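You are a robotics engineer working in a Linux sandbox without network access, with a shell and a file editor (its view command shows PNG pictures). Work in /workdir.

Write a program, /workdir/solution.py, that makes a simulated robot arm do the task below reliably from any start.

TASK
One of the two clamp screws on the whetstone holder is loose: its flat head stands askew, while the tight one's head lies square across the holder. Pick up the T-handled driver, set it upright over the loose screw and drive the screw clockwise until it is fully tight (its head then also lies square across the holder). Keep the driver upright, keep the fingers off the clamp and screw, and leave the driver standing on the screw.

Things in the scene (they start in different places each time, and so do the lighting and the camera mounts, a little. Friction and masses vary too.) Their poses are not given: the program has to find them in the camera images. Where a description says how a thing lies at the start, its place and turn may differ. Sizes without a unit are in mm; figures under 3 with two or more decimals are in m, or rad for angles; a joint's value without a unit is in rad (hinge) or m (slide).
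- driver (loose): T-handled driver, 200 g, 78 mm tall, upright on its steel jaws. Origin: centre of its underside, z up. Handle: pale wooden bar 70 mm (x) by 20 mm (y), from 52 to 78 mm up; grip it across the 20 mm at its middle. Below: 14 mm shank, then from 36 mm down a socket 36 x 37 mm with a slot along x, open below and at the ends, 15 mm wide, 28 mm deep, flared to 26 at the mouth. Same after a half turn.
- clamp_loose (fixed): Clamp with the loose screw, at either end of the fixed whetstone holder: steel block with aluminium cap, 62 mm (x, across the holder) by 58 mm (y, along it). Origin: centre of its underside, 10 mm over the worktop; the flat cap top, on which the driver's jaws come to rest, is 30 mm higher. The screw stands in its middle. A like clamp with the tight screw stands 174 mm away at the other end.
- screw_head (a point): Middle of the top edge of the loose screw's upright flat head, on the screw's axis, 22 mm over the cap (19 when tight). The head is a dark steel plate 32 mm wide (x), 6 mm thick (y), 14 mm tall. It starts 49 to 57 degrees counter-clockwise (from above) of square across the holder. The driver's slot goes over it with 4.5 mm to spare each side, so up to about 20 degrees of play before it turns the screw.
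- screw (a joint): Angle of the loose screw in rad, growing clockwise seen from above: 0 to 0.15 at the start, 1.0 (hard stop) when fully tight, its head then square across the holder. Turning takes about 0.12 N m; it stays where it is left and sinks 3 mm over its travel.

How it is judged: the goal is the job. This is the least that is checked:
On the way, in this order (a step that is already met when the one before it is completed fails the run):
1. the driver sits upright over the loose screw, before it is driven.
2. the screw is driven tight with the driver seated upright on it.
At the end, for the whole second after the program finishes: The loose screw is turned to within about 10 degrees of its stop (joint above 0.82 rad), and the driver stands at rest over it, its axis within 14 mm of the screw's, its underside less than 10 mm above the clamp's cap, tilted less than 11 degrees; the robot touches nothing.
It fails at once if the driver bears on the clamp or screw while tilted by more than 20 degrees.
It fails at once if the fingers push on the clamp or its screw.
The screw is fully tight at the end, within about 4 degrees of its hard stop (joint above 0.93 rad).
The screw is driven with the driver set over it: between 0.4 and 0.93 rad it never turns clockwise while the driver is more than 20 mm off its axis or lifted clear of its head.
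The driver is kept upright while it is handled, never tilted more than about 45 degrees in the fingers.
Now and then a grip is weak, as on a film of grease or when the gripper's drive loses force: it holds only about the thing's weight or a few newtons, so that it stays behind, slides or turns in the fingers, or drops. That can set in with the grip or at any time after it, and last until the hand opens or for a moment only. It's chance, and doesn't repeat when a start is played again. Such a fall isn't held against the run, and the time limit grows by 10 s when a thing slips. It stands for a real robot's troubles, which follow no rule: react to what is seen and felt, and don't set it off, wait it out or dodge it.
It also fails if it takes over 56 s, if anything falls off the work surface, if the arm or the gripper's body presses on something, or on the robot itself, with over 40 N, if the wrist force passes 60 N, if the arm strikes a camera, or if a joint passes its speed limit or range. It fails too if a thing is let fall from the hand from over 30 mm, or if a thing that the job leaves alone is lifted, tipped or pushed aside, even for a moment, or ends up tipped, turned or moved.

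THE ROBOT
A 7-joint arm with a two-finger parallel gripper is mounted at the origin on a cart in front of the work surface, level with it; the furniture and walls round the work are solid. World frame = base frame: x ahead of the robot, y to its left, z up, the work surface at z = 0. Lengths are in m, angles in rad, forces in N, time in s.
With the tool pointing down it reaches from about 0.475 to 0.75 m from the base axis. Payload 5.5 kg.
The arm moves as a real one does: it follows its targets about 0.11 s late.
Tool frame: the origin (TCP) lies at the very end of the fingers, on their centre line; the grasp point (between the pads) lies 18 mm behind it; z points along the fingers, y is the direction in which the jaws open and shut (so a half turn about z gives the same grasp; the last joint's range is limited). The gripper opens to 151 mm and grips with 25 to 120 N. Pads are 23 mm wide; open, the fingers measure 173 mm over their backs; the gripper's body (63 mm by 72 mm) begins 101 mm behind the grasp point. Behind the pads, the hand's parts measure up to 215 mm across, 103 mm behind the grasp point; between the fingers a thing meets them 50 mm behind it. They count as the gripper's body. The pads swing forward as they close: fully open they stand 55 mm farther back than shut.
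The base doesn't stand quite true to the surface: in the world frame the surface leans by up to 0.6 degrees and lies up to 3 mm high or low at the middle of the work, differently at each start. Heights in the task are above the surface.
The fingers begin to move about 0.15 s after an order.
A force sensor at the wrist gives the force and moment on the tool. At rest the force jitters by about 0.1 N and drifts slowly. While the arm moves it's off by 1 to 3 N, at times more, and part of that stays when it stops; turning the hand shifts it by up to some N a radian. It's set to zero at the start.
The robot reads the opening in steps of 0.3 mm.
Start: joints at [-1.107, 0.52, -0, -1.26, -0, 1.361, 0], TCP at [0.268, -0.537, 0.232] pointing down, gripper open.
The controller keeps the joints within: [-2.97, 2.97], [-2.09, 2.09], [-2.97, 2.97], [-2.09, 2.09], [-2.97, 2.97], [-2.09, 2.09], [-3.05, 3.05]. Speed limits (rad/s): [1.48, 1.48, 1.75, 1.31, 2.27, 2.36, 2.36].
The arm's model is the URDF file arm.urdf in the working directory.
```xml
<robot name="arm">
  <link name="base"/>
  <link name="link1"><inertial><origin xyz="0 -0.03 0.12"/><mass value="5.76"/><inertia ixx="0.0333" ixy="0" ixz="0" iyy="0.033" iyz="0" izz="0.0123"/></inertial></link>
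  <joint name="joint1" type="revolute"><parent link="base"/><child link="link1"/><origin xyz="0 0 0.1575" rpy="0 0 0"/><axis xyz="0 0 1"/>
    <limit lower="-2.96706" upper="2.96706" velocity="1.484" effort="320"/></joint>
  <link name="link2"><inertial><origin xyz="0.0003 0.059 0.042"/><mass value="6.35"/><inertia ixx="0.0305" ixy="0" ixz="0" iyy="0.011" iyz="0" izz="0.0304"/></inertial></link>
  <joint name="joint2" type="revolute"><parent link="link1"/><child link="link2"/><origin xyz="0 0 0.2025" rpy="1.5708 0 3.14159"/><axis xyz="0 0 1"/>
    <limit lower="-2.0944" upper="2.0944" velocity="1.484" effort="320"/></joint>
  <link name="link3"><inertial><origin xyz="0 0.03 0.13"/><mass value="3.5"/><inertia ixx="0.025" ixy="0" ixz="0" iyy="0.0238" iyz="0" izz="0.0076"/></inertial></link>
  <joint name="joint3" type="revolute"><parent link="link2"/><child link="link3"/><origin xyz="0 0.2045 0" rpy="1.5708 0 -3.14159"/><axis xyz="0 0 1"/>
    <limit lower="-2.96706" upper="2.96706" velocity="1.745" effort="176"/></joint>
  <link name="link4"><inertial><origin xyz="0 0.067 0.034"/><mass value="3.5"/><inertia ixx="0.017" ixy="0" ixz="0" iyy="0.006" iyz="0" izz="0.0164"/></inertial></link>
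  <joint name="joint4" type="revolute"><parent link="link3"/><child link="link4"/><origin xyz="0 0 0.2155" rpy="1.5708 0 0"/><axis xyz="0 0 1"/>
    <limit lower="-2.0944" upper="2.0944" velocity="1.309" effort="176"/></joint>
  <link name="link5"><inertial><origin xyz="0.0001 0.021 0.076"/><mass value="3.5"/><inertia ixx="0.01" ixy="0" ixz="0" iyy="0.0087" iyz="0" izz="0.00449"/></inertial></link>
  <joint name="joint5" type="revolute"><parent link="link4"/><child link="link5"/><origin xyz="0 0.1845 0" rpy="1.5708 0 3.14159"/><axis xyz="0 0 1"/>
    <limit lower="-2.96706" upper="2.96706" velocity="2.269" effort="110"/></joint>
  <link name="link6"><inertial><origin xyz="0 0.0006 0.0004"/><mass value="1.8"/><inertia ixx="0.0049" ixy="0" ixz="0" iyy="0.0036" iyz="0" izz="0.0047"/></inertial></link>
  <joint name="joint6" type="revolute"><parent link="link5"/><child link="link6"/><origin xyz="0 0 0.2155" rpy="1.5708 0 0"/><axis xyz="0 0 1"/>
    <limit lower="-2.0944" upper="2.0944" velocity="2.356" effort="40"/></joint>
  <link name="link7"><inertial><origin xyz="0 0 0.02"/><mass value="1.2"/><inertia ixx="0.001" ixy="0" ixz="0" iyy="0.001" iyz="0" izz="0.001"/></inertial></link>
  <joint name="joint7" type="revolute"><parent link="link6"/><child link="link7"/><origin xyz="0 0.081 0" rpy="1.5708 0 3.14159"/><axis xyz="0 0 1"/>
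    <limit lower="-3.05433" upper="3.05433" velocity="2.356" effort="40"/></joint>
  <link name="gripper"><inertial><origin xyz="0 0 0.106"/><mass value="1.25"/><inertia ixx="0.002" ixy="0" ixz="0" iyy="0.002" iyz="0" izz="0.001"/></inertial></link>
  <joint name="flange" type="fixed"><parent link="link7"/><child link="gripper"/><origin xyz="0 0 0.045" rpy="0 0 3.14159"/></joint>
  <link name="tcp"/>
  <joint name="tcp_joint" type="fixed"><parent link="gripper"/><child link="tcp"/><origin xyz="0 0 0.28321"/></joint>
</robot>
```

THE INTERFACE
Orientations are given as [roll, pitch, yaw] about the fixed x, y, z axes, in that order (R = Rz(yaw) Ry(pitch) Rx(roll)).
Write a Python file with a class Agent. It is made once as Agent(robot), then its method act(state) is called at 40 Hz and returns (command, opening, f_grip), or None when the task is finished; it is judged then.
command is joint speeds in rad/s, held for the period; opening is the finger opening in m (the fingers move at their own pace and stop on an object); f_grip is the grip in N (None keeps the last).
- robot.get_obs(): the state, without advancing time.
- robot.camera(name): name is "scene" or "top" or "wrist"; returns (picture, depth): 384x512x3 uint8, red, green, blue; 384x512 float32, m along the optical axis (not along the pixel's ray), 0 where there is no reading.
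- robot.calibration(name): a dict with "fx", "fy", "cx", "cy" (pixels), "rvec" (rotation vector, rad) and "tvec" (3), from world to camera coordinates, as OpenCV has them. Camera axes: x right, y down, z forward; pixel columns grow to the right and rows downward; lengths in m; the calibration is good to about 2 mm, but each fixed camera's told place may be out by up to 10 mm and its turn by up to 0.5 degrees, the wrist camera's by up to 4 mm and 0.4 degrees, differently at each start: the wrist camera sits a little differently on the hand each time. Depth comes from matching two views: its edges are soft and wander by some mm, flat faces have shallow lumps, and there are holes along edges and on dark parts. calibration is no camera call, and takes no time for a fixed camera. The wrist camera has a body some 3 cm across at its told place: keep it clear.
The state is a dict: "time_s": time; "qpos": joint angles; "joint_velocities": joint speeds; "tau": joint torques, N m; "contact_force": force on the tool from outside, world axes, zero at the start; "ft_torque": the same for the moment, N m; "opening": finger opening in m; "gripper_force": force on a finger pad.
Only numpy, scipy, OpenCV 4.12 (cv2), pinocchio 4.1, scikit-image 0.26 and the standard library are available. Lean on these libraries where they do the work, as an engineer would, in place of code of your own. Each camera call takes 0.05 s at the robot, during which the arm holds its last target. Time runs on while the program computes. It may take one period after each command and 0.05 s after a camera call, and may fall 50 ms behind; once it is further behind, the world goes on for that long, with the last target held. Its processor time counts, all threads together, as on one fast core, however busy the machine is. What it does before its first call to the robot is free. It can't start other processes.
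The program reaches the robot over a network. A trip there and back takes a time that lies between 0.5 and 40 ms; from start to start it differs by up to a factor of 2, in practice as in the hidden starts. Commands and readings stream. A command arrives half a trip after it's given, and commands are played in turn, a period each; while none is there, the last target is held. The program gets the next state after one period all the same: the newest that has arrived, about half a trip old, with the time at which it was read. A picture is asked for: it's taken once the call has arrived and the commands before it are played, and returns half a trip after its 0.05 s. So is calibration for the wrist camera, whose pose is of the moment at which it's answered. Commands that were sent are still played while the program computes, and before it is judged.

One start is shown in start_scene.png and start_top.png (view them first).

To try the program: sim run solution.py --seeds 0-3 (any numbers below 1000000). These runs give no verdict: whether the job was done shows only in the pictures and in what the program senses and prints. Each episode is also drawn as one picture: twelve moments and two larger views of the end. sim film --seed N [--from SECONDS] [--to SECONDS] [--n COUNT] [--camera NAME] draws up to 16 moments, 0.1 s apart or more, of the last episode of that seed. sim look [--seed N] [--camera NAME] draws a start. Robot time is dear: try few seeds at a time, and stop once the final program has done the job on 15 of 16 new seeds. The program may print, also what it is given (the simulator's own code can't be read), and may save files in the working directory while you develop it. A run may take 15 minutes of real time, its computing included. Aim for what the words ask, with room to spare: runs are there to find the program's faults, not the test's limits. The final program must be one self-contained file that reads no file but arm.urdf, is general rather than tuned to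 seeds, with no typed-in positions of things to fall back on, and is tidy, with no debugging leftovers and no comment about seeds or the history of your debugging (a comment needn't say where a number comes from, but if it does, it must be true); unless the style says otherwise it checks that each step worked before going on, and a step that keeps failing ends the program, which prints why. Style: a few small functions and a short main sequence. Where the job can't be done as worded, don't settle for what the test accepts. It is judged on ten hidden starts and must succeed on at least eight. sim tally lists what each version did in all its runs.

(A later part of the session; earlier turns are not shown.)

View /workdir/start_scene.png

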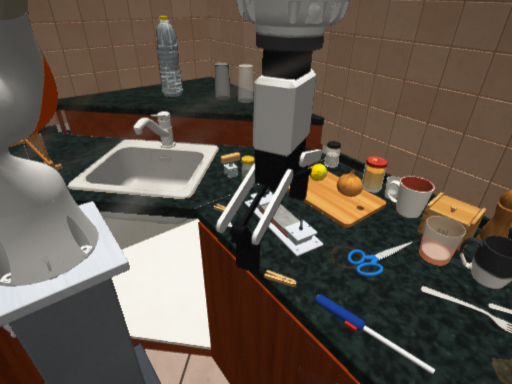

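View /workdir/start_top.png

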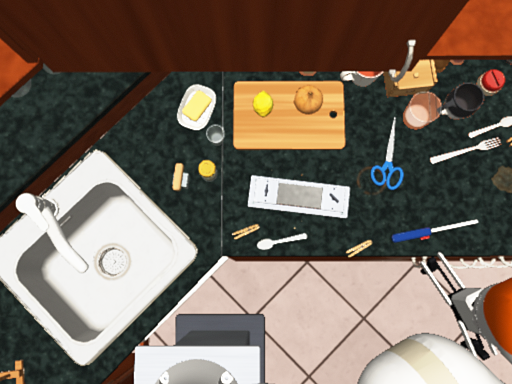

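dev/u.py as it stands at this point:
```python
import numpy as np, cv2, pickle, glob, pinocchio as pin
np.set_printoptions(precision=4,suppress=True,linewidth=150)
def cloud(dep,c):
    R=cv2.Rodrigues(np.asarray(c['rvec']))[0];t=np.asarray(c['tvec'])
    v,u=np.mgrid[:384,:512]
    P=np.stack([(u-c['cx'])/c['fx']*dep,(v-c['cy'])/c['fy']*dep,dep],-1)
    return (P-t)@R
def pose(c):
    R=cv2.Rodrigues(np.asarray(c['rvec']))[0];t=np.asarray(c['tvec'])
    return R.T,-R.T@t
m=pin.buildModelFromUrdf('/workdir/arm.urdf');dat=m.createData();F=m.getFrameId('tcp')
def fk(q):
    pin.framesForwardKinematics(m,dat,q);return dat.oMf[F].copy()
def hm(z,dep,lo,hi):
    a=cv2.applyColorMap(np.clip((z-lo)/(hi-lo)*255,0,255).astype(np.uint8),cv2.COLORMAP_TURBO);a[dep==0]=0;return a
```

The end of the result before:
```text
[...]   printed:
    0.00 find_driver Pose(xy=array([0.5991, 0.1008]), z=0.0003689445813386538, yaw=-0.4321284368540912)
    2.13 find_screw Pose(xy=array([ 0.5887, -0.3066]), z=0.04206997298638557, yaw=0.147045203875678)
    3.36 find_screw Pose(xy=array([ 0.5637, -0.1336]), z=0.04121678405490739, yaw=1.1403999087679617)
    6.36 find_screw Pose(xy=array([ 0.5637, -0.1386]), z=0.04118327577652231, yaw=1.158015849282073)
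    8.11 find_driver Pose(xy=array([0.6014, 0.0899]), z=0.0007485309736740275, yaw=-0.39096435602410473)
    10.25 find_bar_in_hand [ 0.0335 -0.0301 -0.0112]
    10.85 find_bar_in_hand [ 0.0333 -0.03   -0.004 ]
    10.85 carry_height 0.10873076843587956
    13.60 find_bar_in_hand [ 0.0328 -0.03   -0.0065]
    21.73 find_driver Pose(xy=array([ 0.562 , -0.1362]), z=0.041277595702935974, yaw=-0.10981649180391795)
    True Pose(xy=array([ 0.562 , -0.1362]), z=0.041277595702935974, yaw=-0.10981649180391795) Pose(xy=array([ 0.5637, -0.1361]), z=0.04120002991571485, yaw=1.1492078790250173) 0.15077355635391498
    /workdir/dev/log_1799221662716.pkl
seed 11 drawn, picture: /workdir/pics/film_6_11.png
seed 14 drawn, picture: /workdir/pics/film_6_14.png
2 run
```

```bash
cd /workdir; cat > dev/l.py <<'E'
from u import *
import sys
f=sys.argv[1];t0,t1,step=float(sys.argv[2]),float(sys.argv[3]),int(sys.argv[4])
log,shots=pickle.load(open(f,'rb'))
for st,p,n,lean in log[::step]:
  if t0<=st['time_s']<=t1:
    T=fk(st['qpos'])
    print('%.2f'%st['time_s'],n[:22].ljust(22),p,'z%.4f y%.3f'%(T.translation[2],np.arctan2(T.rotation[1,0],T.rotation[0,0])),st['contact_force'].round(1),st['ft_torque'].round(2),'%.4f %.1f L%.3f'%(st['opening'],st['gripper_force'],lean))
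im=[cv2.putText(s[1][0][:,:,::-1].copy(),'%.1f'%s[3]['time_s'],(5,20),0,.7,(0,255,255),2) for s in shots][-9:]
while len(im)%3: im.append(im[0]*0)
cv2.imwrite('/workdir/dev/m.png',np.vstack([np.hstack(im[i:i+3]) for i in range(0,len(im),3)]))
E
python dev/l.py dev/log_1799221662716.pkl 9 22 4
```

View /workdir/dev/m.png

View /workdir/pics/film_6_14.png

```text
9.05 grip/move              [0.6014 0.0899 0.0698 2.7506] z0.0853 y2.751 [-1.2  1.6 -1.1] [-0.01  0.   -0.  ] 0.0461 0.0 L0.000
9.15 grip/move              [0.6014 0.0899 0.0584 2.7506] z0.0717 y2.751 [ 0.1  0.7 -1.3] [-0.01  0.    0.  ] 0.0461 0.0 L0.000
9.25 grip/move              [0.6014 0.0899 0.0506 2.7506] z0.0602 y2.751 [-0.2  0.7 -0.7] [-0.  0.  0.] 0.0461 0.0 L0.000
9.35 grip/move              [0.6014 0.0899 0.0477 2.7506] z0.0520 y2.751 [ 0.2  0.9 -1.8] [ 0. -0.  0.] 0.0461 0.0 L0.000
9.45 grip/wait              [0.6014 0.0899 0.0477 2.7506] z0.0485 y2.751 [ 0.1  0.4 -0.9] [-0.   -0.    0.01] 0.0461 0.0 L0.000
9.55 grip/wait              [0.6014 0.0899 0.0477 2.7506] z0.0478 y2.751 [0.1 0.5 0. ] [ 0.   -0.   -0.01] 0.0461 0.0 L0.000
9.65 grip/wait              [0.6014 0.0899 0.0477 2.7506] z0.0478 y2.751 [ 0.1  0.5 -0. ] [-0.02 -0.   -0.  ] 0.0410 0.0 L0.000
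9.75 grip/wait              [0.6014 0.0899 0.0477 2.7506] z0.0478 y2.751 [ 0.1  0.5 -0. ] [-0.01 -0.01 -0.  ] 0.0251 0.0 L0.000
9.85 grip/wait              [0.6014 0.0899 0.0477 2.7506] z0.0483 y2.751 [-3.1  0.  15.7] [-0.16  1.09 -0.01] 0.0169 79.6 L0.000
9.95 grip/wait              [0.6014 0.0899 0.0477 2.7506] z0.0483 y2.751 [-3.3 -0.2 16.5] [-0.19  1.07 -0.01] 0.0169 79.7 L0.000
10.05 grip/look/wait         [0.6014 0.0899 0.0477 2.7506] z0.0483 y2.751 [-3.2 -0.1 16.4] [-0.19  1.08 -0.01] 0.0169 79.7 L0.000
10.15 grip/look/wait         [0.6014 0.0899 0.0477 2.7506] z0.0483 y2.751 [-3.2 -0.2 16.5] [-0.19  1.07 -0.02] 0.0169 79.7 L0.000
10.25 grip/look/wait         [0.6014 0.0899 0.0477 2.7506] z0.0483 y2.751 [-3.3 -0.1 16.5] [-0.19  1.08 -0.01] 0.0169 79.7 L0.000
10.43 carry/move             [0.6014 0.0899 0.0528 2.7506] z0.0485 y2.751 [ 0.6  0.3 -3.2] [ 0.01 -0.09  0.  ] 0.0166 80.5 L0.000
10.53 carry/move             [0.6014 0.0899 0.0593 2.7506] z0.0524 y2.751 [ 0.4  0.5 -2.2] [-0.02  0.01  0.01] 0.0166 80.4 L0.000
10.62 carry/check_grip/look/ [0.6014 0.0899 0.0597 2.7506] z0.0579 y2.751 [ 0.   0.3 -0.2] [-0.   -0.01  0.  ] 0.0166 80.4 L0.000
10.72 carry/check_grip/look/ [0.6014 0.0899 0.0597 2.7506] z0.0594 y2.751 [ 0.3  0.6 -1.9] [-0.    0.   -0.01] 0.0166 80.4 L0.000
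10.82 carry/check_grip/look/ [0.6014 0.0899 0.0597 2.7506] z0.0596 y2.751 [ 0.1  0.6 -2.1] [-0.02 -0.   -0.01] 0.0166 80.4 L0.000
11.00 carry/move             [0.6014 0.0899 0.0636 2.7506] z0.0598 y2.751 [ 0.3  0.7 -3. ] [-0.01 -0.01  0.01] 0.0166 80.4 L0.000
11.10 carry/move             [0.6014 0.0899 0.0781 2.7506] z0.0639 y2.751 [ 0.5  0.1 -3.7] [-0.    0.01 -0.01] 0.0166 80.4 L0.000
11.20 carry/move             [0.6014 0.0899 0.0991 2.7506] z0.0770 y2.751 [ 0.   0.5 -4.5] [ 0.  0. -0.] 0.0166 80.4 L0.000
11.30 carry/move             [0.6014 0.0899 0.1219 2.7506] z0.0967 y2.751 [ 4.1 -0.6 -1. ] [-0.01 -0.16  0.  ] 0.0166 80.4 L0.041
11.40 carry/move             [0.6014 0.0899 0.1418 2.7506] z0.1189 y2.750 [-0.9  0.7  0.1] [-0.    0.13 -0.  ] 0.0166 80.4 L0.065
11.50 carry/move             [0.6014 0.0899 0.154  2.7506] z0.1388 y2.750 [-1.9  1.  -0.3] [-0.01  0.2   0.  ] 0.0166 80.4 L0.073
11.60 carry/move             [0.6013 0.089  0.1557 2.7442] z0.1514 y2.750 [0.1 1.3 0.7] [0.   0.19 0.01] 0.0166 80.4 L0.073
11.70 carry/move             [0.6001 0.0821 0.1557 2.6957] z0.1551 y2.740 [ 0.4  2.3 -1.3] [0.15 0.19 0.03] 0.0166 80.4 L0.069
11.80 carry/move             [0.598  0.0695 0.1557 2.6062] z0.1556 y2.695 [ 1.   2.2 -1.5] [0.16 0.15 0.02] 0.0166 80.4 L0.069
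11.90 carry/move             [0.5951 0.0522 0.1557 2.4835] z0.1556 y2.611 [ 0.4  2.8 -2.6] [0.13 0.16 0.02] 0.0166 80.4 L0.064
12.00 carry/move             [0.5916 0.0313 0.1557 2.3354] z0.1557 y2.494 [-0.3  1.2  0. ] [0.1  0.14 0.01] 0.0166 80.5 L0.055
12.10 carry/move             [0.5877 0.0079 0.1557 2.1698] z0.1557 y2.350 [-1.1  0.8 -1.9] [ 0.07  0.15 -0.  ] 0.0166 80.5 L0.041
12.20 carry/move             [ 0.5836 -0.0168  0.1557  1.9944] z0.1556 y2.188 [ 1.5  1.1 -2.2] [ 0.04  0.1  -0.01] 0.0166 80.5 L0.033
12.30 carry/move             [ 0.5794 -0.0419  0.1557  1.817 ] z0.1557 y2.015 [ 1.8  1.8 -1.1] [-0.    0.11 -0.01] 0.0166 80.5 L0.018
12.40 carry/move             [ 0.5754 -0.0661  0.1557  1.6455] z0.1556 y1.839 [-0.8  1.3 -3.4] [-0.03  0.04 -0.  ] 0.0166 80.5 L0.011
12.50 carry/move             [ 0.5717 -0.0883  0.1557  1.4877] z0.1557 y1.668 [ 0.8 -1.7 -2.7] [-0.05  0.04 -0.01] 0.0166 80.4 L0.000
12.60 carry/move             [ 0.5684 -0.1076  0.1557  1.3513] z0.1556 y1.509 [ 0.5  0.5 -1.4] [-0.08 -0.02 -0.01] 0.0166 80.4 L0.000
12.70 carry/move             [ 0.5659 -0.1227  0.1557  1.2442] z0.1556 y1.372 [ 1.5 -0.6 -0.9] [-0.11  0.01 -0.02] 0.0166 80.4 L0.000
12.80 carry/move             [ 0.5643 -0.1326  0.1557  1.1743] z0.1556 y1.262 [ 1.4 -0.1 -2.1] [-0.14  0.02 -0.01] 0.0166 80.4 L0.000
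12.90 carry/move             [ 0.5637 -0.1361  0.1557  1.1492] z0.1557 y1.189 [ 0.4 -0.2 -1.8] [-0.18  0.02 -0.01] 0.0166 80.4 L0.000
13.00 carry/move             [ 0.5637 -0.1361  0.1499  1.1492] z0.1552 y1.157 [-0.   0.1 -0.4] [-0.09  0.02 -0.01] 0.0166 80.4 L0.000
13.10 carry/move             [ 0.5637 -0.1361  0.137   1.1492] z0.1498 y1.151 [ 0.5  0.9 -0.1] [-0.02 -0.01  0.  ] 0.0166 80.4 L0.000
13.20 carry/move             [ 0.5637 -0.1361  0.1241  1.1492] z0.1382 y1.149 [ 0.6  0.9 -1.4] [ 0.    0.01 -0.01] 0.0166 80.4 L0.000
13.30 carry/move             [ 0.5637 -0.1361  0.1182  1.1492] z0.1260 y1.149 [ 0.4 -0.2 -3.6] [-0.01 -0.01 -0.  ] 0.0166 80.4 L0.000
13.40 carry/check_grip/look/ [ 0.5637 -0.1361  0.1182  1.1492] z0.1196 y1.149 [-0.1 -0.  -3.7] [ 0.01  0.01 -0.  ] 0.0166 80.4 L0.000
13.50 carry/check_grip/look/ [ 0.5637 -0.1361  0.1182  1.1492] z0.1183 y1.149 [ 0.3  0.1 -2.2] [-0.02 -0.01 -0.01] 0.0166 80.4 L0.000
13.60 carry/check_grip/look/ [ 0.5637 -0.1361  0.1182  1.1492] z0.1182 y1.149 [ 0.3  0.2 -2. ] [-0.   -0.02  0.01] 0.0166 80.4 L0.000
13.78 seat/mean              [ 0.5637 -0.1361  0.1182  1.1492] z0.1181 y1.149 [ 0.3  0.2 -2.1] [-0.01 -0.01 -0.01] 0.0166 80.4 L0.000
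13.88 seat/lower             [ 0.5637 -0.1361  0.117   1.1492] z0.1181 y1.149 [ 0.2  0.1 -1.6] [ 0.   -0.   -0.01] 0.0166 80.4 L0.000
13.97 seat/lower             [ 0.5637 -0.1361  0.1145  1.1492] z0.1169 y1.149 [ 0.6  0.3 -1.8] [-0.    0.   -0.01] 0.0166 80.4 L0.000
14.07 seat/lower             [ 0.5637 -0.1361  0.112   1.1492] z0.1147 y1.149 [ 0.7  0.6 -2. ] [-0.   -0.   -0.01] 0.0166 80.4 L0.000
14.18 seat/lower             [ 0.5637 -0.1361  0.1095  1.1492] z0.1122 y1.149 [ 0.6 -0.2 -2.2] [-0.01  0.   -0.01] 0.0166 80.4 L0.000
14.28 seat/lower             [ 0.5637 -0.1361  0.107   1.1492] z0.1097 y1.149 [ 0.8  0.9 -1.8] [-0.01 -0.   -0.01] 0.0166 80.4 L0.000
14.38 seat/lower             [ 0.5637 -0.1361  0.1045  1.1492] z0.1072 y1.149 [ 0.7  0.4 -2.2] [-0.01 -0.   -0.01] 0.0166 80.4 L0.000
14.47 seat/lower             [ 0.5637 -0.1361  0.102   1.1492] z0.1047 y1.149 [ 0.2  0.6 -1.8] [-0.01  0.01 -0.01] 0.0166 80.4 L0.000
14.57 seat/lower             [ 0.5637 -0.1361  0.0995  1.1492] z0.1022 y1.149 [-0.2 -0.  -2.6] [ 0.  0. -0.] 0.0166 80.4 L0.000
14.68 seat/lower             [ 0.5637 -0.1361  0.097   1.1492] z0.0997 y1.149 [ 0.  0. -2.] [-0.    0.01 -0.  ] 0.0166 80.4 L0.000
14.78 seat/lower             [ 0.5637 -0.1361  0.0945  1.1492] z0.0972 y1.149 [ 0.3  0.4 -1.8] [ 0.   -0.   -0.01] 0.0166 80.4 L0.000
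14.88 seat/lower             [ 0.5637 -0.1361  0.0922  1.1492] z0.0947 y1.149 [ 0.5  0.1 -2.1] [ 0.  0. -0.] 0.0166 80.4 L0.000
14.97 seat/lower             [ 0.5637 -0.1361  0.0916  1.1492] z0.0926 y1.149 [-0.   0.4 -2.2] [-0.01 -0.   -0.01] 0.0166 80.4 L0.000
15.07 seat/lower             [ 0.5637 -0.1361  0.091   1.1492] z0.0917 y1.149 [ 0.7  0.1 -2. ] [-0.01  0.    0.  ] 0.0166 80.4 L0.000
15.18 seat/lower             [ 0.5637 -0.1361  0.0904  1.1492] z0.0910 y1.149 [ 0.4  0.  -1.7] [-0.   -0.   -0.01] 0.0166 80.4 L0.000
15.28 seat/lower             [ 0.5637 -0.1361  0.0898  1.1492] z0.0904 y1.149 [ 0.3  0.3 -1.9] [-0. -0. -0.] 0.0166 80.4 L0.000
15.38 seat/lower             [ 0.5637 -0.1361  0.0892  1.1492] z0.0898 y1.149 [ 0.5  0.1 -1.9] [-0.01  0.   -0.  ] 0.0166 80.4 L0.000
15.47 seat/lower             [ 0.5637 -0.1361  0.0886  1.1492] z0.0892 y1.149 [-1.3  0.1  5.4] [-0.03  0.39 -0.01] 0.0166 81.6 L0.000
15.57 seat/lower/wait        [ 0.5637 -0.1361  0.0892  1.1492] z0.0892 y1.149 [-0.6  0.4  3.9] [ 0.05  0.27 -0.01] 0.0166 81.4 L0.000
15.68 seat/lower/wait        [ 0.5637 -0.1361  0.0892  1.1492] z0.0893 y1.149 [-0.1  0.3  1.3] [ 0.02  0.12 -0.01] 0.0166 81.0 L0.000
15.78 drive/mean             [ 0.5637 -0.1361  0.0892  1.1492] z0.0893 y1.149 [-0.   0.2  1.2] [ 0.02  0.09 -0.01] 0.0166 81.0 L0.000
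15.88 drive                  [ 0.5637 -0.1361  0.0892  1.1192] z0.0893 y1.149 [-0.   0.4  1. ] [0.05 0.1  0.01] 0.0166 80.9 L0.000
15.97 drive                  [ 0.5637 -0.1361  0.0892  1.0592] z0.0892 y1.119 [0.  1.3 0.6] [ 0.21 -0.06  0.02] 0.0166 80.9 L0.000
16.07 drive                  [ 0.5637 -0.1361  0.0892  0.9992] z0.0893 y1.065 [-0.2  1.   0.7] [ 0.2  -0.08  0.01] 0.0166 80.9 L0.000
16.18 drive                  [ 0.5637 -0.1361  0.0892  0.9392] z0.0893 y1.006 [0.3 0.6 0.6] [ 0.2  -0.08  0.01] 0.0166 80.9 L0.000
16.27 drive                  [ 0.5637 -0.1361  0.0892  0.8792] z0.0893 y0.947 [0.  1.2 0.5] [ 0.21 -0.09  0.  ] 0.0166 80.9 L0.000
16.38 drive                  [ 0.5637 -0.1361  0.0892  0.8192] z0.0893 y0.887 [0.5 1.3 0.7] [ 0.21 -0.1   0.01] 0.0166 80.9 L0.000
16.48 drive                  [ 0.5637 -0.1361  0.0892  0.7592] z0.0893 y0.827 [ 2.8 -1.4 -2. ] [-0.5  -0.89  0.06] 0.0166 80.5 L0.000
16.57 drive                  [ 0.5637 -0.1361  0.0892  0.6992] z0.0893 y0.767 [ 2.1 -0.4 -1.9] [-0.45 -0.75  0.13] 0.0166 80.5 L0.000
16.68 drive                  [ 0.5637 -0.1361  0.0892  0.6392] z0.0892 y0.707 [ 2.8 -1.1 -2.2] [-0.51 -0.76  0.14] 0.0166 80.5 L0.000
16.77 drive                  [ 0.5637 -0.1361  0.0892  0.5792] z0.0892 y0.647 [ 2.6 -1.4 -1.2] [-0.58 -0.76  0.14] 0.0166 80.5 L0.000
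16.88 drive                  [ 0.5637 -0.1361  0.0892  0.5192] z0.0893 y0.587 [ 1.9 -2.2 -1.1] [-0.64 -0.75  0.13] 0.0166 80.5 L0.000
16.98 drive                  [ 0.5637 -0.1361  0.0892  0.4592] z0.0893 y0.527 [ 2.1 -1.5 -1.9] [-0.71 -0.72  0.14] 0.0166 80.5 L0.000
17.07 drive                  [ 0.5637 -0.1361  0.0892  0.3992] z0.0893 y0.467 [ 2.2 -1.9 -1.5] [-0.79 -0.7   0.14] 0.0166 80.5 L0.000
17.18 drive                  [ 0.5637 -0.1361  0.0892  0.3392] z0.0893 y0.407 [ 2.1 -2.  -1.5] [-0.84 -0.68  0.13] 0.0166 80.5 L0.000
17.27 drive                  [ 0.5637 -0.1361  0.0892  0.2792] z0.0893 y0.347 [ 1.6 -1.9 -1.5] [-0.91 -0.64  0.13] 0.0166 80.5 L0.000
17.38 drive                  [ 0.5637 -0.1361  0.0892  0.2192] z0.0893 y0.287 [ 1.8 -2.  -1.8] [-0.96 -0.62  0.14] 0.0166 80.5 L0.000
17.48 drive                  [ 0.5637 -0.1361  0.0892  0.1592] z0.0892 y0.227 [ 2.  -2.6 -1.8] [-1.   -0.56  0.13] 0.0166 80.5 L0.000
17.57 drive                  [ 0.5637 -0.1361  0.0892  0.133 ] z0.0892 y0.169 [ 1.1 -3.4 -1.6] [-1.05 -0.52  0.13] 0.0166 80.6 L0.000
17.68 drive                  [ 0.5637 -0.1361  0.0892  0.118 ] z0.0892 y0.138 [ 1.7 -2.8 -1.4] [-1.07 -0.49  0.12] 0.0166 80.6 L0.000
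17.77 drive                  [ 0.5637 -0.1361  0.0892  0.103 ] z0.0892 y0.120 [ 1.4 -2.3 -1.5] [-1.08 -0.49  0.13] 0.0166 80.6 L0.000
17.88 drive                  [ 0.5637 -0.1361  0.0892  0.088 ] z0.0892 y0.105 [ 0.9 -2.9 -1.2] [-1.09 -0.46  0.13] 0.0166 80.6 L0.000
17.98 drive                  [ 0.5637 -0.1361  0.0892  0.073 ] z0.0892 y0.090 [ 1.6 -2.8 -1.2] [-1.09 -0.45  0.14] 0.0166 80.6 L0.000
18.07 drive                  [ 0.5637 -0.1361  0.0892  0.058 ] z0.0892 y0.075 [ 1.7 -3.1 -1.2] [-1.11 -0.43  0.13] 0.0166 80.6 L0.000
18.18 drive                  [ 0.5637 -0.1361  0.0892  0.043 ] z0.0892 y0.060 [ 1.6 -2.8 -1.4] [-1.11 -0.42  0.13] 0.0166 80.6 L0.000
18.27 drive                  [ 0.5637 -0.1361  0.0892  0.028 ] z0.0892 y0.045 [ 0.9 -3.1 -1.5] [-1.12 -0.41  0.13] 0.0166 80.6 L0.000
18.38 drive                  [ 0.5637 -0.1361  0.0892  0.013 ] z0.0892 y0.030 [ 1.  -3.4 -1.3] [-1.13 -0.39  0.14] 0.0166 80.6 L0.000
18.48 drive                  [ 0.5637 -0.1361  0.0892 -0.002 ] z0.0892 y0.015 [ 1.4 -2.9 -1.5] [-1.13 -0.37  0.13] 0.0166 80.6 L0.000
18.57 drive                  [ 0.5637 -0.1361  0.0892 -0.017 ] z0.0892 y-0.000 [ 1.  -2.6 -1.3] [-1.13 -0.37  0.12] 0.0166 80.6 L0.000
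18.68 drive                  [ 0.5637 -0.1361  0.0892 -0.032 ] z0.0892 y-0.015 [ 1. -3. -1.] [-1.15 -0.35  0.13] 0.0166 80.6 L0.000
18.77 drive                  [ 0.5637 -0.1361  0.0892 -0.047 ] z0.0892 y-0.030 [ 1.2 -2.8 -1.3] [-1.15 -0.35  0.13] 0.0166 80.6 L0.000
18.88 drive                  [ 0.5637 -0.1361  0.0892 -0.062 ] z0.0892 y-0.045 [ 1.  -2.9 -1.5] [-1.15 -0.33  0.14] 0.0166 80.6 L0.000
18.98 drive                  [ 0.5637 -0.1361  0.0892 -0.077 ] z0.0892 y-0.060 [ 0.8 -3.2 -1.1] [-1.15 -0.32  0.13] 0.0166 80.6 L0.000
19.07 drive                  [ 0.5637 -0.1361  0.0892 -0.092 ] z0.0892 y-0.075 [ 1.1 -3.2 -1.6] [-1.16 -0.29  0.13] 0.0166 80.6 L0.000
19.18 drive                  [ 0.5637 -0.1361  0.0892 -0.107 ] z0.0892 y-0.090 [ 0.7 -3.6 -0.9] [-1.15 -0.29  0.14] 0.0166 80.6 L0.000
19.27 drive                  [ 0.5637 -0.1361  0.0892 -0.122 ] z0.0892 y-0.105 [ 1.2 -3.3 -1. ] [-1.16 -0.27  0.14] 0.0166 80.6 L0.000
19.38 drive                  [ 0.5637 -0.1361  0.0892 -0.137 ] z0.0892 y-0.120 [ 0.6 -3.4 -1.2] [-1.17 -0.25  0.13] 0.0166 80.6 L0.000
19.48 drive                  [ 0.5637 -0.1361  0.0892 -0.152 ] z0.0892 y-0.135 [ 0.7 -3.3 -0.8] [-1.17 -0.24  0.13] 0.0166 80.6 L0.000
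19.57 drive                  [ 0.5637 -0.1361  0.0892 -0.167 ] z0.0892 y-0.150 [ 0.5 -3.1 -0.9] [-1.17 -0.23  0.13] 0.0166 80.7 L0.000
19.68 drive                  [ 0.5637 -0.1361  0.0892 -0.182 ] z0.0892 y-0.165 [ 0.7 -3.1 -1. ] [-1.16 -0.21  0.14] 0.0166 80.6 L0.000
19.77 drive                  [ 0.5637 -0.1361  0.0892 -0.197 ] z0.0892 y-0.180 [ 0.6 -3.  -0.9] [-1.19 -0.21  0.19] 0.0166 80.7 L0.000
19.88 drive                  [ 0.5637 -0.1361  0.0892 -0.212 ] z0.0892 y-0.195 [ 1.  -2.9 -0.8] [-1.21 -0.2   0.32] 0.0166 80.8 L0.000
19.98 drive/move             [ 0.5637 -0.1361  0.0892 -0.1843] z0.0892 y-0.210 [ 0.7 -3.4 -0.7] [-1.23 -0.17  0.47] 0.0166 80.9 L0.000
20.07 drive/wait             [ 0.5637 -0.1361  0.0892 -0.1195] z0.0892 y-0.177 [ 0.6 -2.  -0.2] [-1.1  -0.04  0.05] 0.0166 80.8 L0.000
20.18 drive/wait             [ 0.5637 -0.1361  0.0892 -0.1195] z0.0893 y-0.132 [ 0.2 -0.7  1.4] [-0.32  0.14 -0.01] 0.0166 81.0 L0.000
20.27 release/wait           [ 0.5637 -0.1361  0.0892 -0.1195] z0.0893 y-0.122 [-0.2 -0.4  1.5] [-0.25  0.14 -0.02] 0.0166 81.0 L0.000
20.38 release/wait           [ 0.5637 -0.1361  0.0892 -0.1195] z0.0893 y-0.120 [-0.4 -0.5  1.7] [-0.27  0.17 -0.02] 0.0166 81.0 L0.000
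20.48 release/wait           [ 0.5637 -0.1361  0.0892 -0.1195] z0.0892 y-0.120 [ 0.1  0.  -0.2] [ 0. -0.  0.] 0.0258 0.0 L0.000
20.57 release/wait           [ 0.5637 -0.1361  0.0892 -0.1195] z0.0892 y-0.120 [ 0.2 -0.   0.2] [ 0.    0.   -0.01] 0.0417 0.0 L0.000
20.68 release/wait           [ 0.5637 -0.1361  0.0892 -0.1195] z0.0892 y-0.120 [ 0.3 -0.  -0. ] [ 0.    0.01 -0.01] 0.0461 0.0 L0.000
20.77 release/wait           [ 0.5637 -0.1361  0.0892 -0.1195] z0.0892 y-0.120 [0.1 0.  0. ] [-0. -0.  0.] 0.0461 0.0 L0.000
20.88 release/move           [ 0.5637 -0.1361  0.0897 -0.1195] z0.0892 y-0.120 [ 0.2 -0.  -0. ] [-0. -0.  0.] 0.0461 0.0 L0.000
20.98 release/move           [ 0.5637 -0.1361  0.0986 -0.1195] z0.0904 y-0.120 [ 0.6  0.2 -3. ] [-0.   -0.01 -0.01] 0.0461 0.0 L0.000
21.07 release/move           [ 0.5637 -0.1361  0.1142 -0.1195] z0.0983 y-0.120 [ 0.6  0.7 -1.5] [-0.    0.01 -0.01] 0.0461 0.0 L0.000
21.18 release/move           [ 0.5637 -0.1361  0.1298 -0.1195] z0.1125 y-0.120 [-0.7 -0.  -0.6] [-0.  0. -0.] 0.0461 0.0 L0.000
21.27 release/move           [ 0.5637 -0.1361  0.1388 -0.1195] z0.1274 y-0.120 [-0.6 -0.1  0.5] [-0.    0.   -0.01] 0.0461 0.0 L0.000
21.38 locate_driver/move     [ 0.5637 -0.1361  0.1405 -0.1195] z0.1367 y-0.120 [-0.2  0.1  1.6] [-0.01 -0.01 -0.01] 0.0461 0.0 L0.000
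21.48 locate_driver/look/wai [ 0.5637 -0.1361  0.1412 -0.1195] z0.1400 y-0.120 [-0.1 -0.   0.5] [ 0.    0.01 -0.01] 0.0461 0.0 L0.000
21.57 locate_driver/look/wai [ 0.5637 -0.1361  0.1412 -0.1195] z0.1410 y-0.120 [ 0.4  0.  -0.2] [-0.   -0.   -0.01] 0.0461 0.0 L0.000
21.68 locate_driver/look/wai [ 0.5637 -0.1361  0.1412 -0.1195] z0.1412 y-0.120 [ 0.4 -0.  -0.1] [ 0.    0.   -0.01] 0.0461 0.0 L0.000
```

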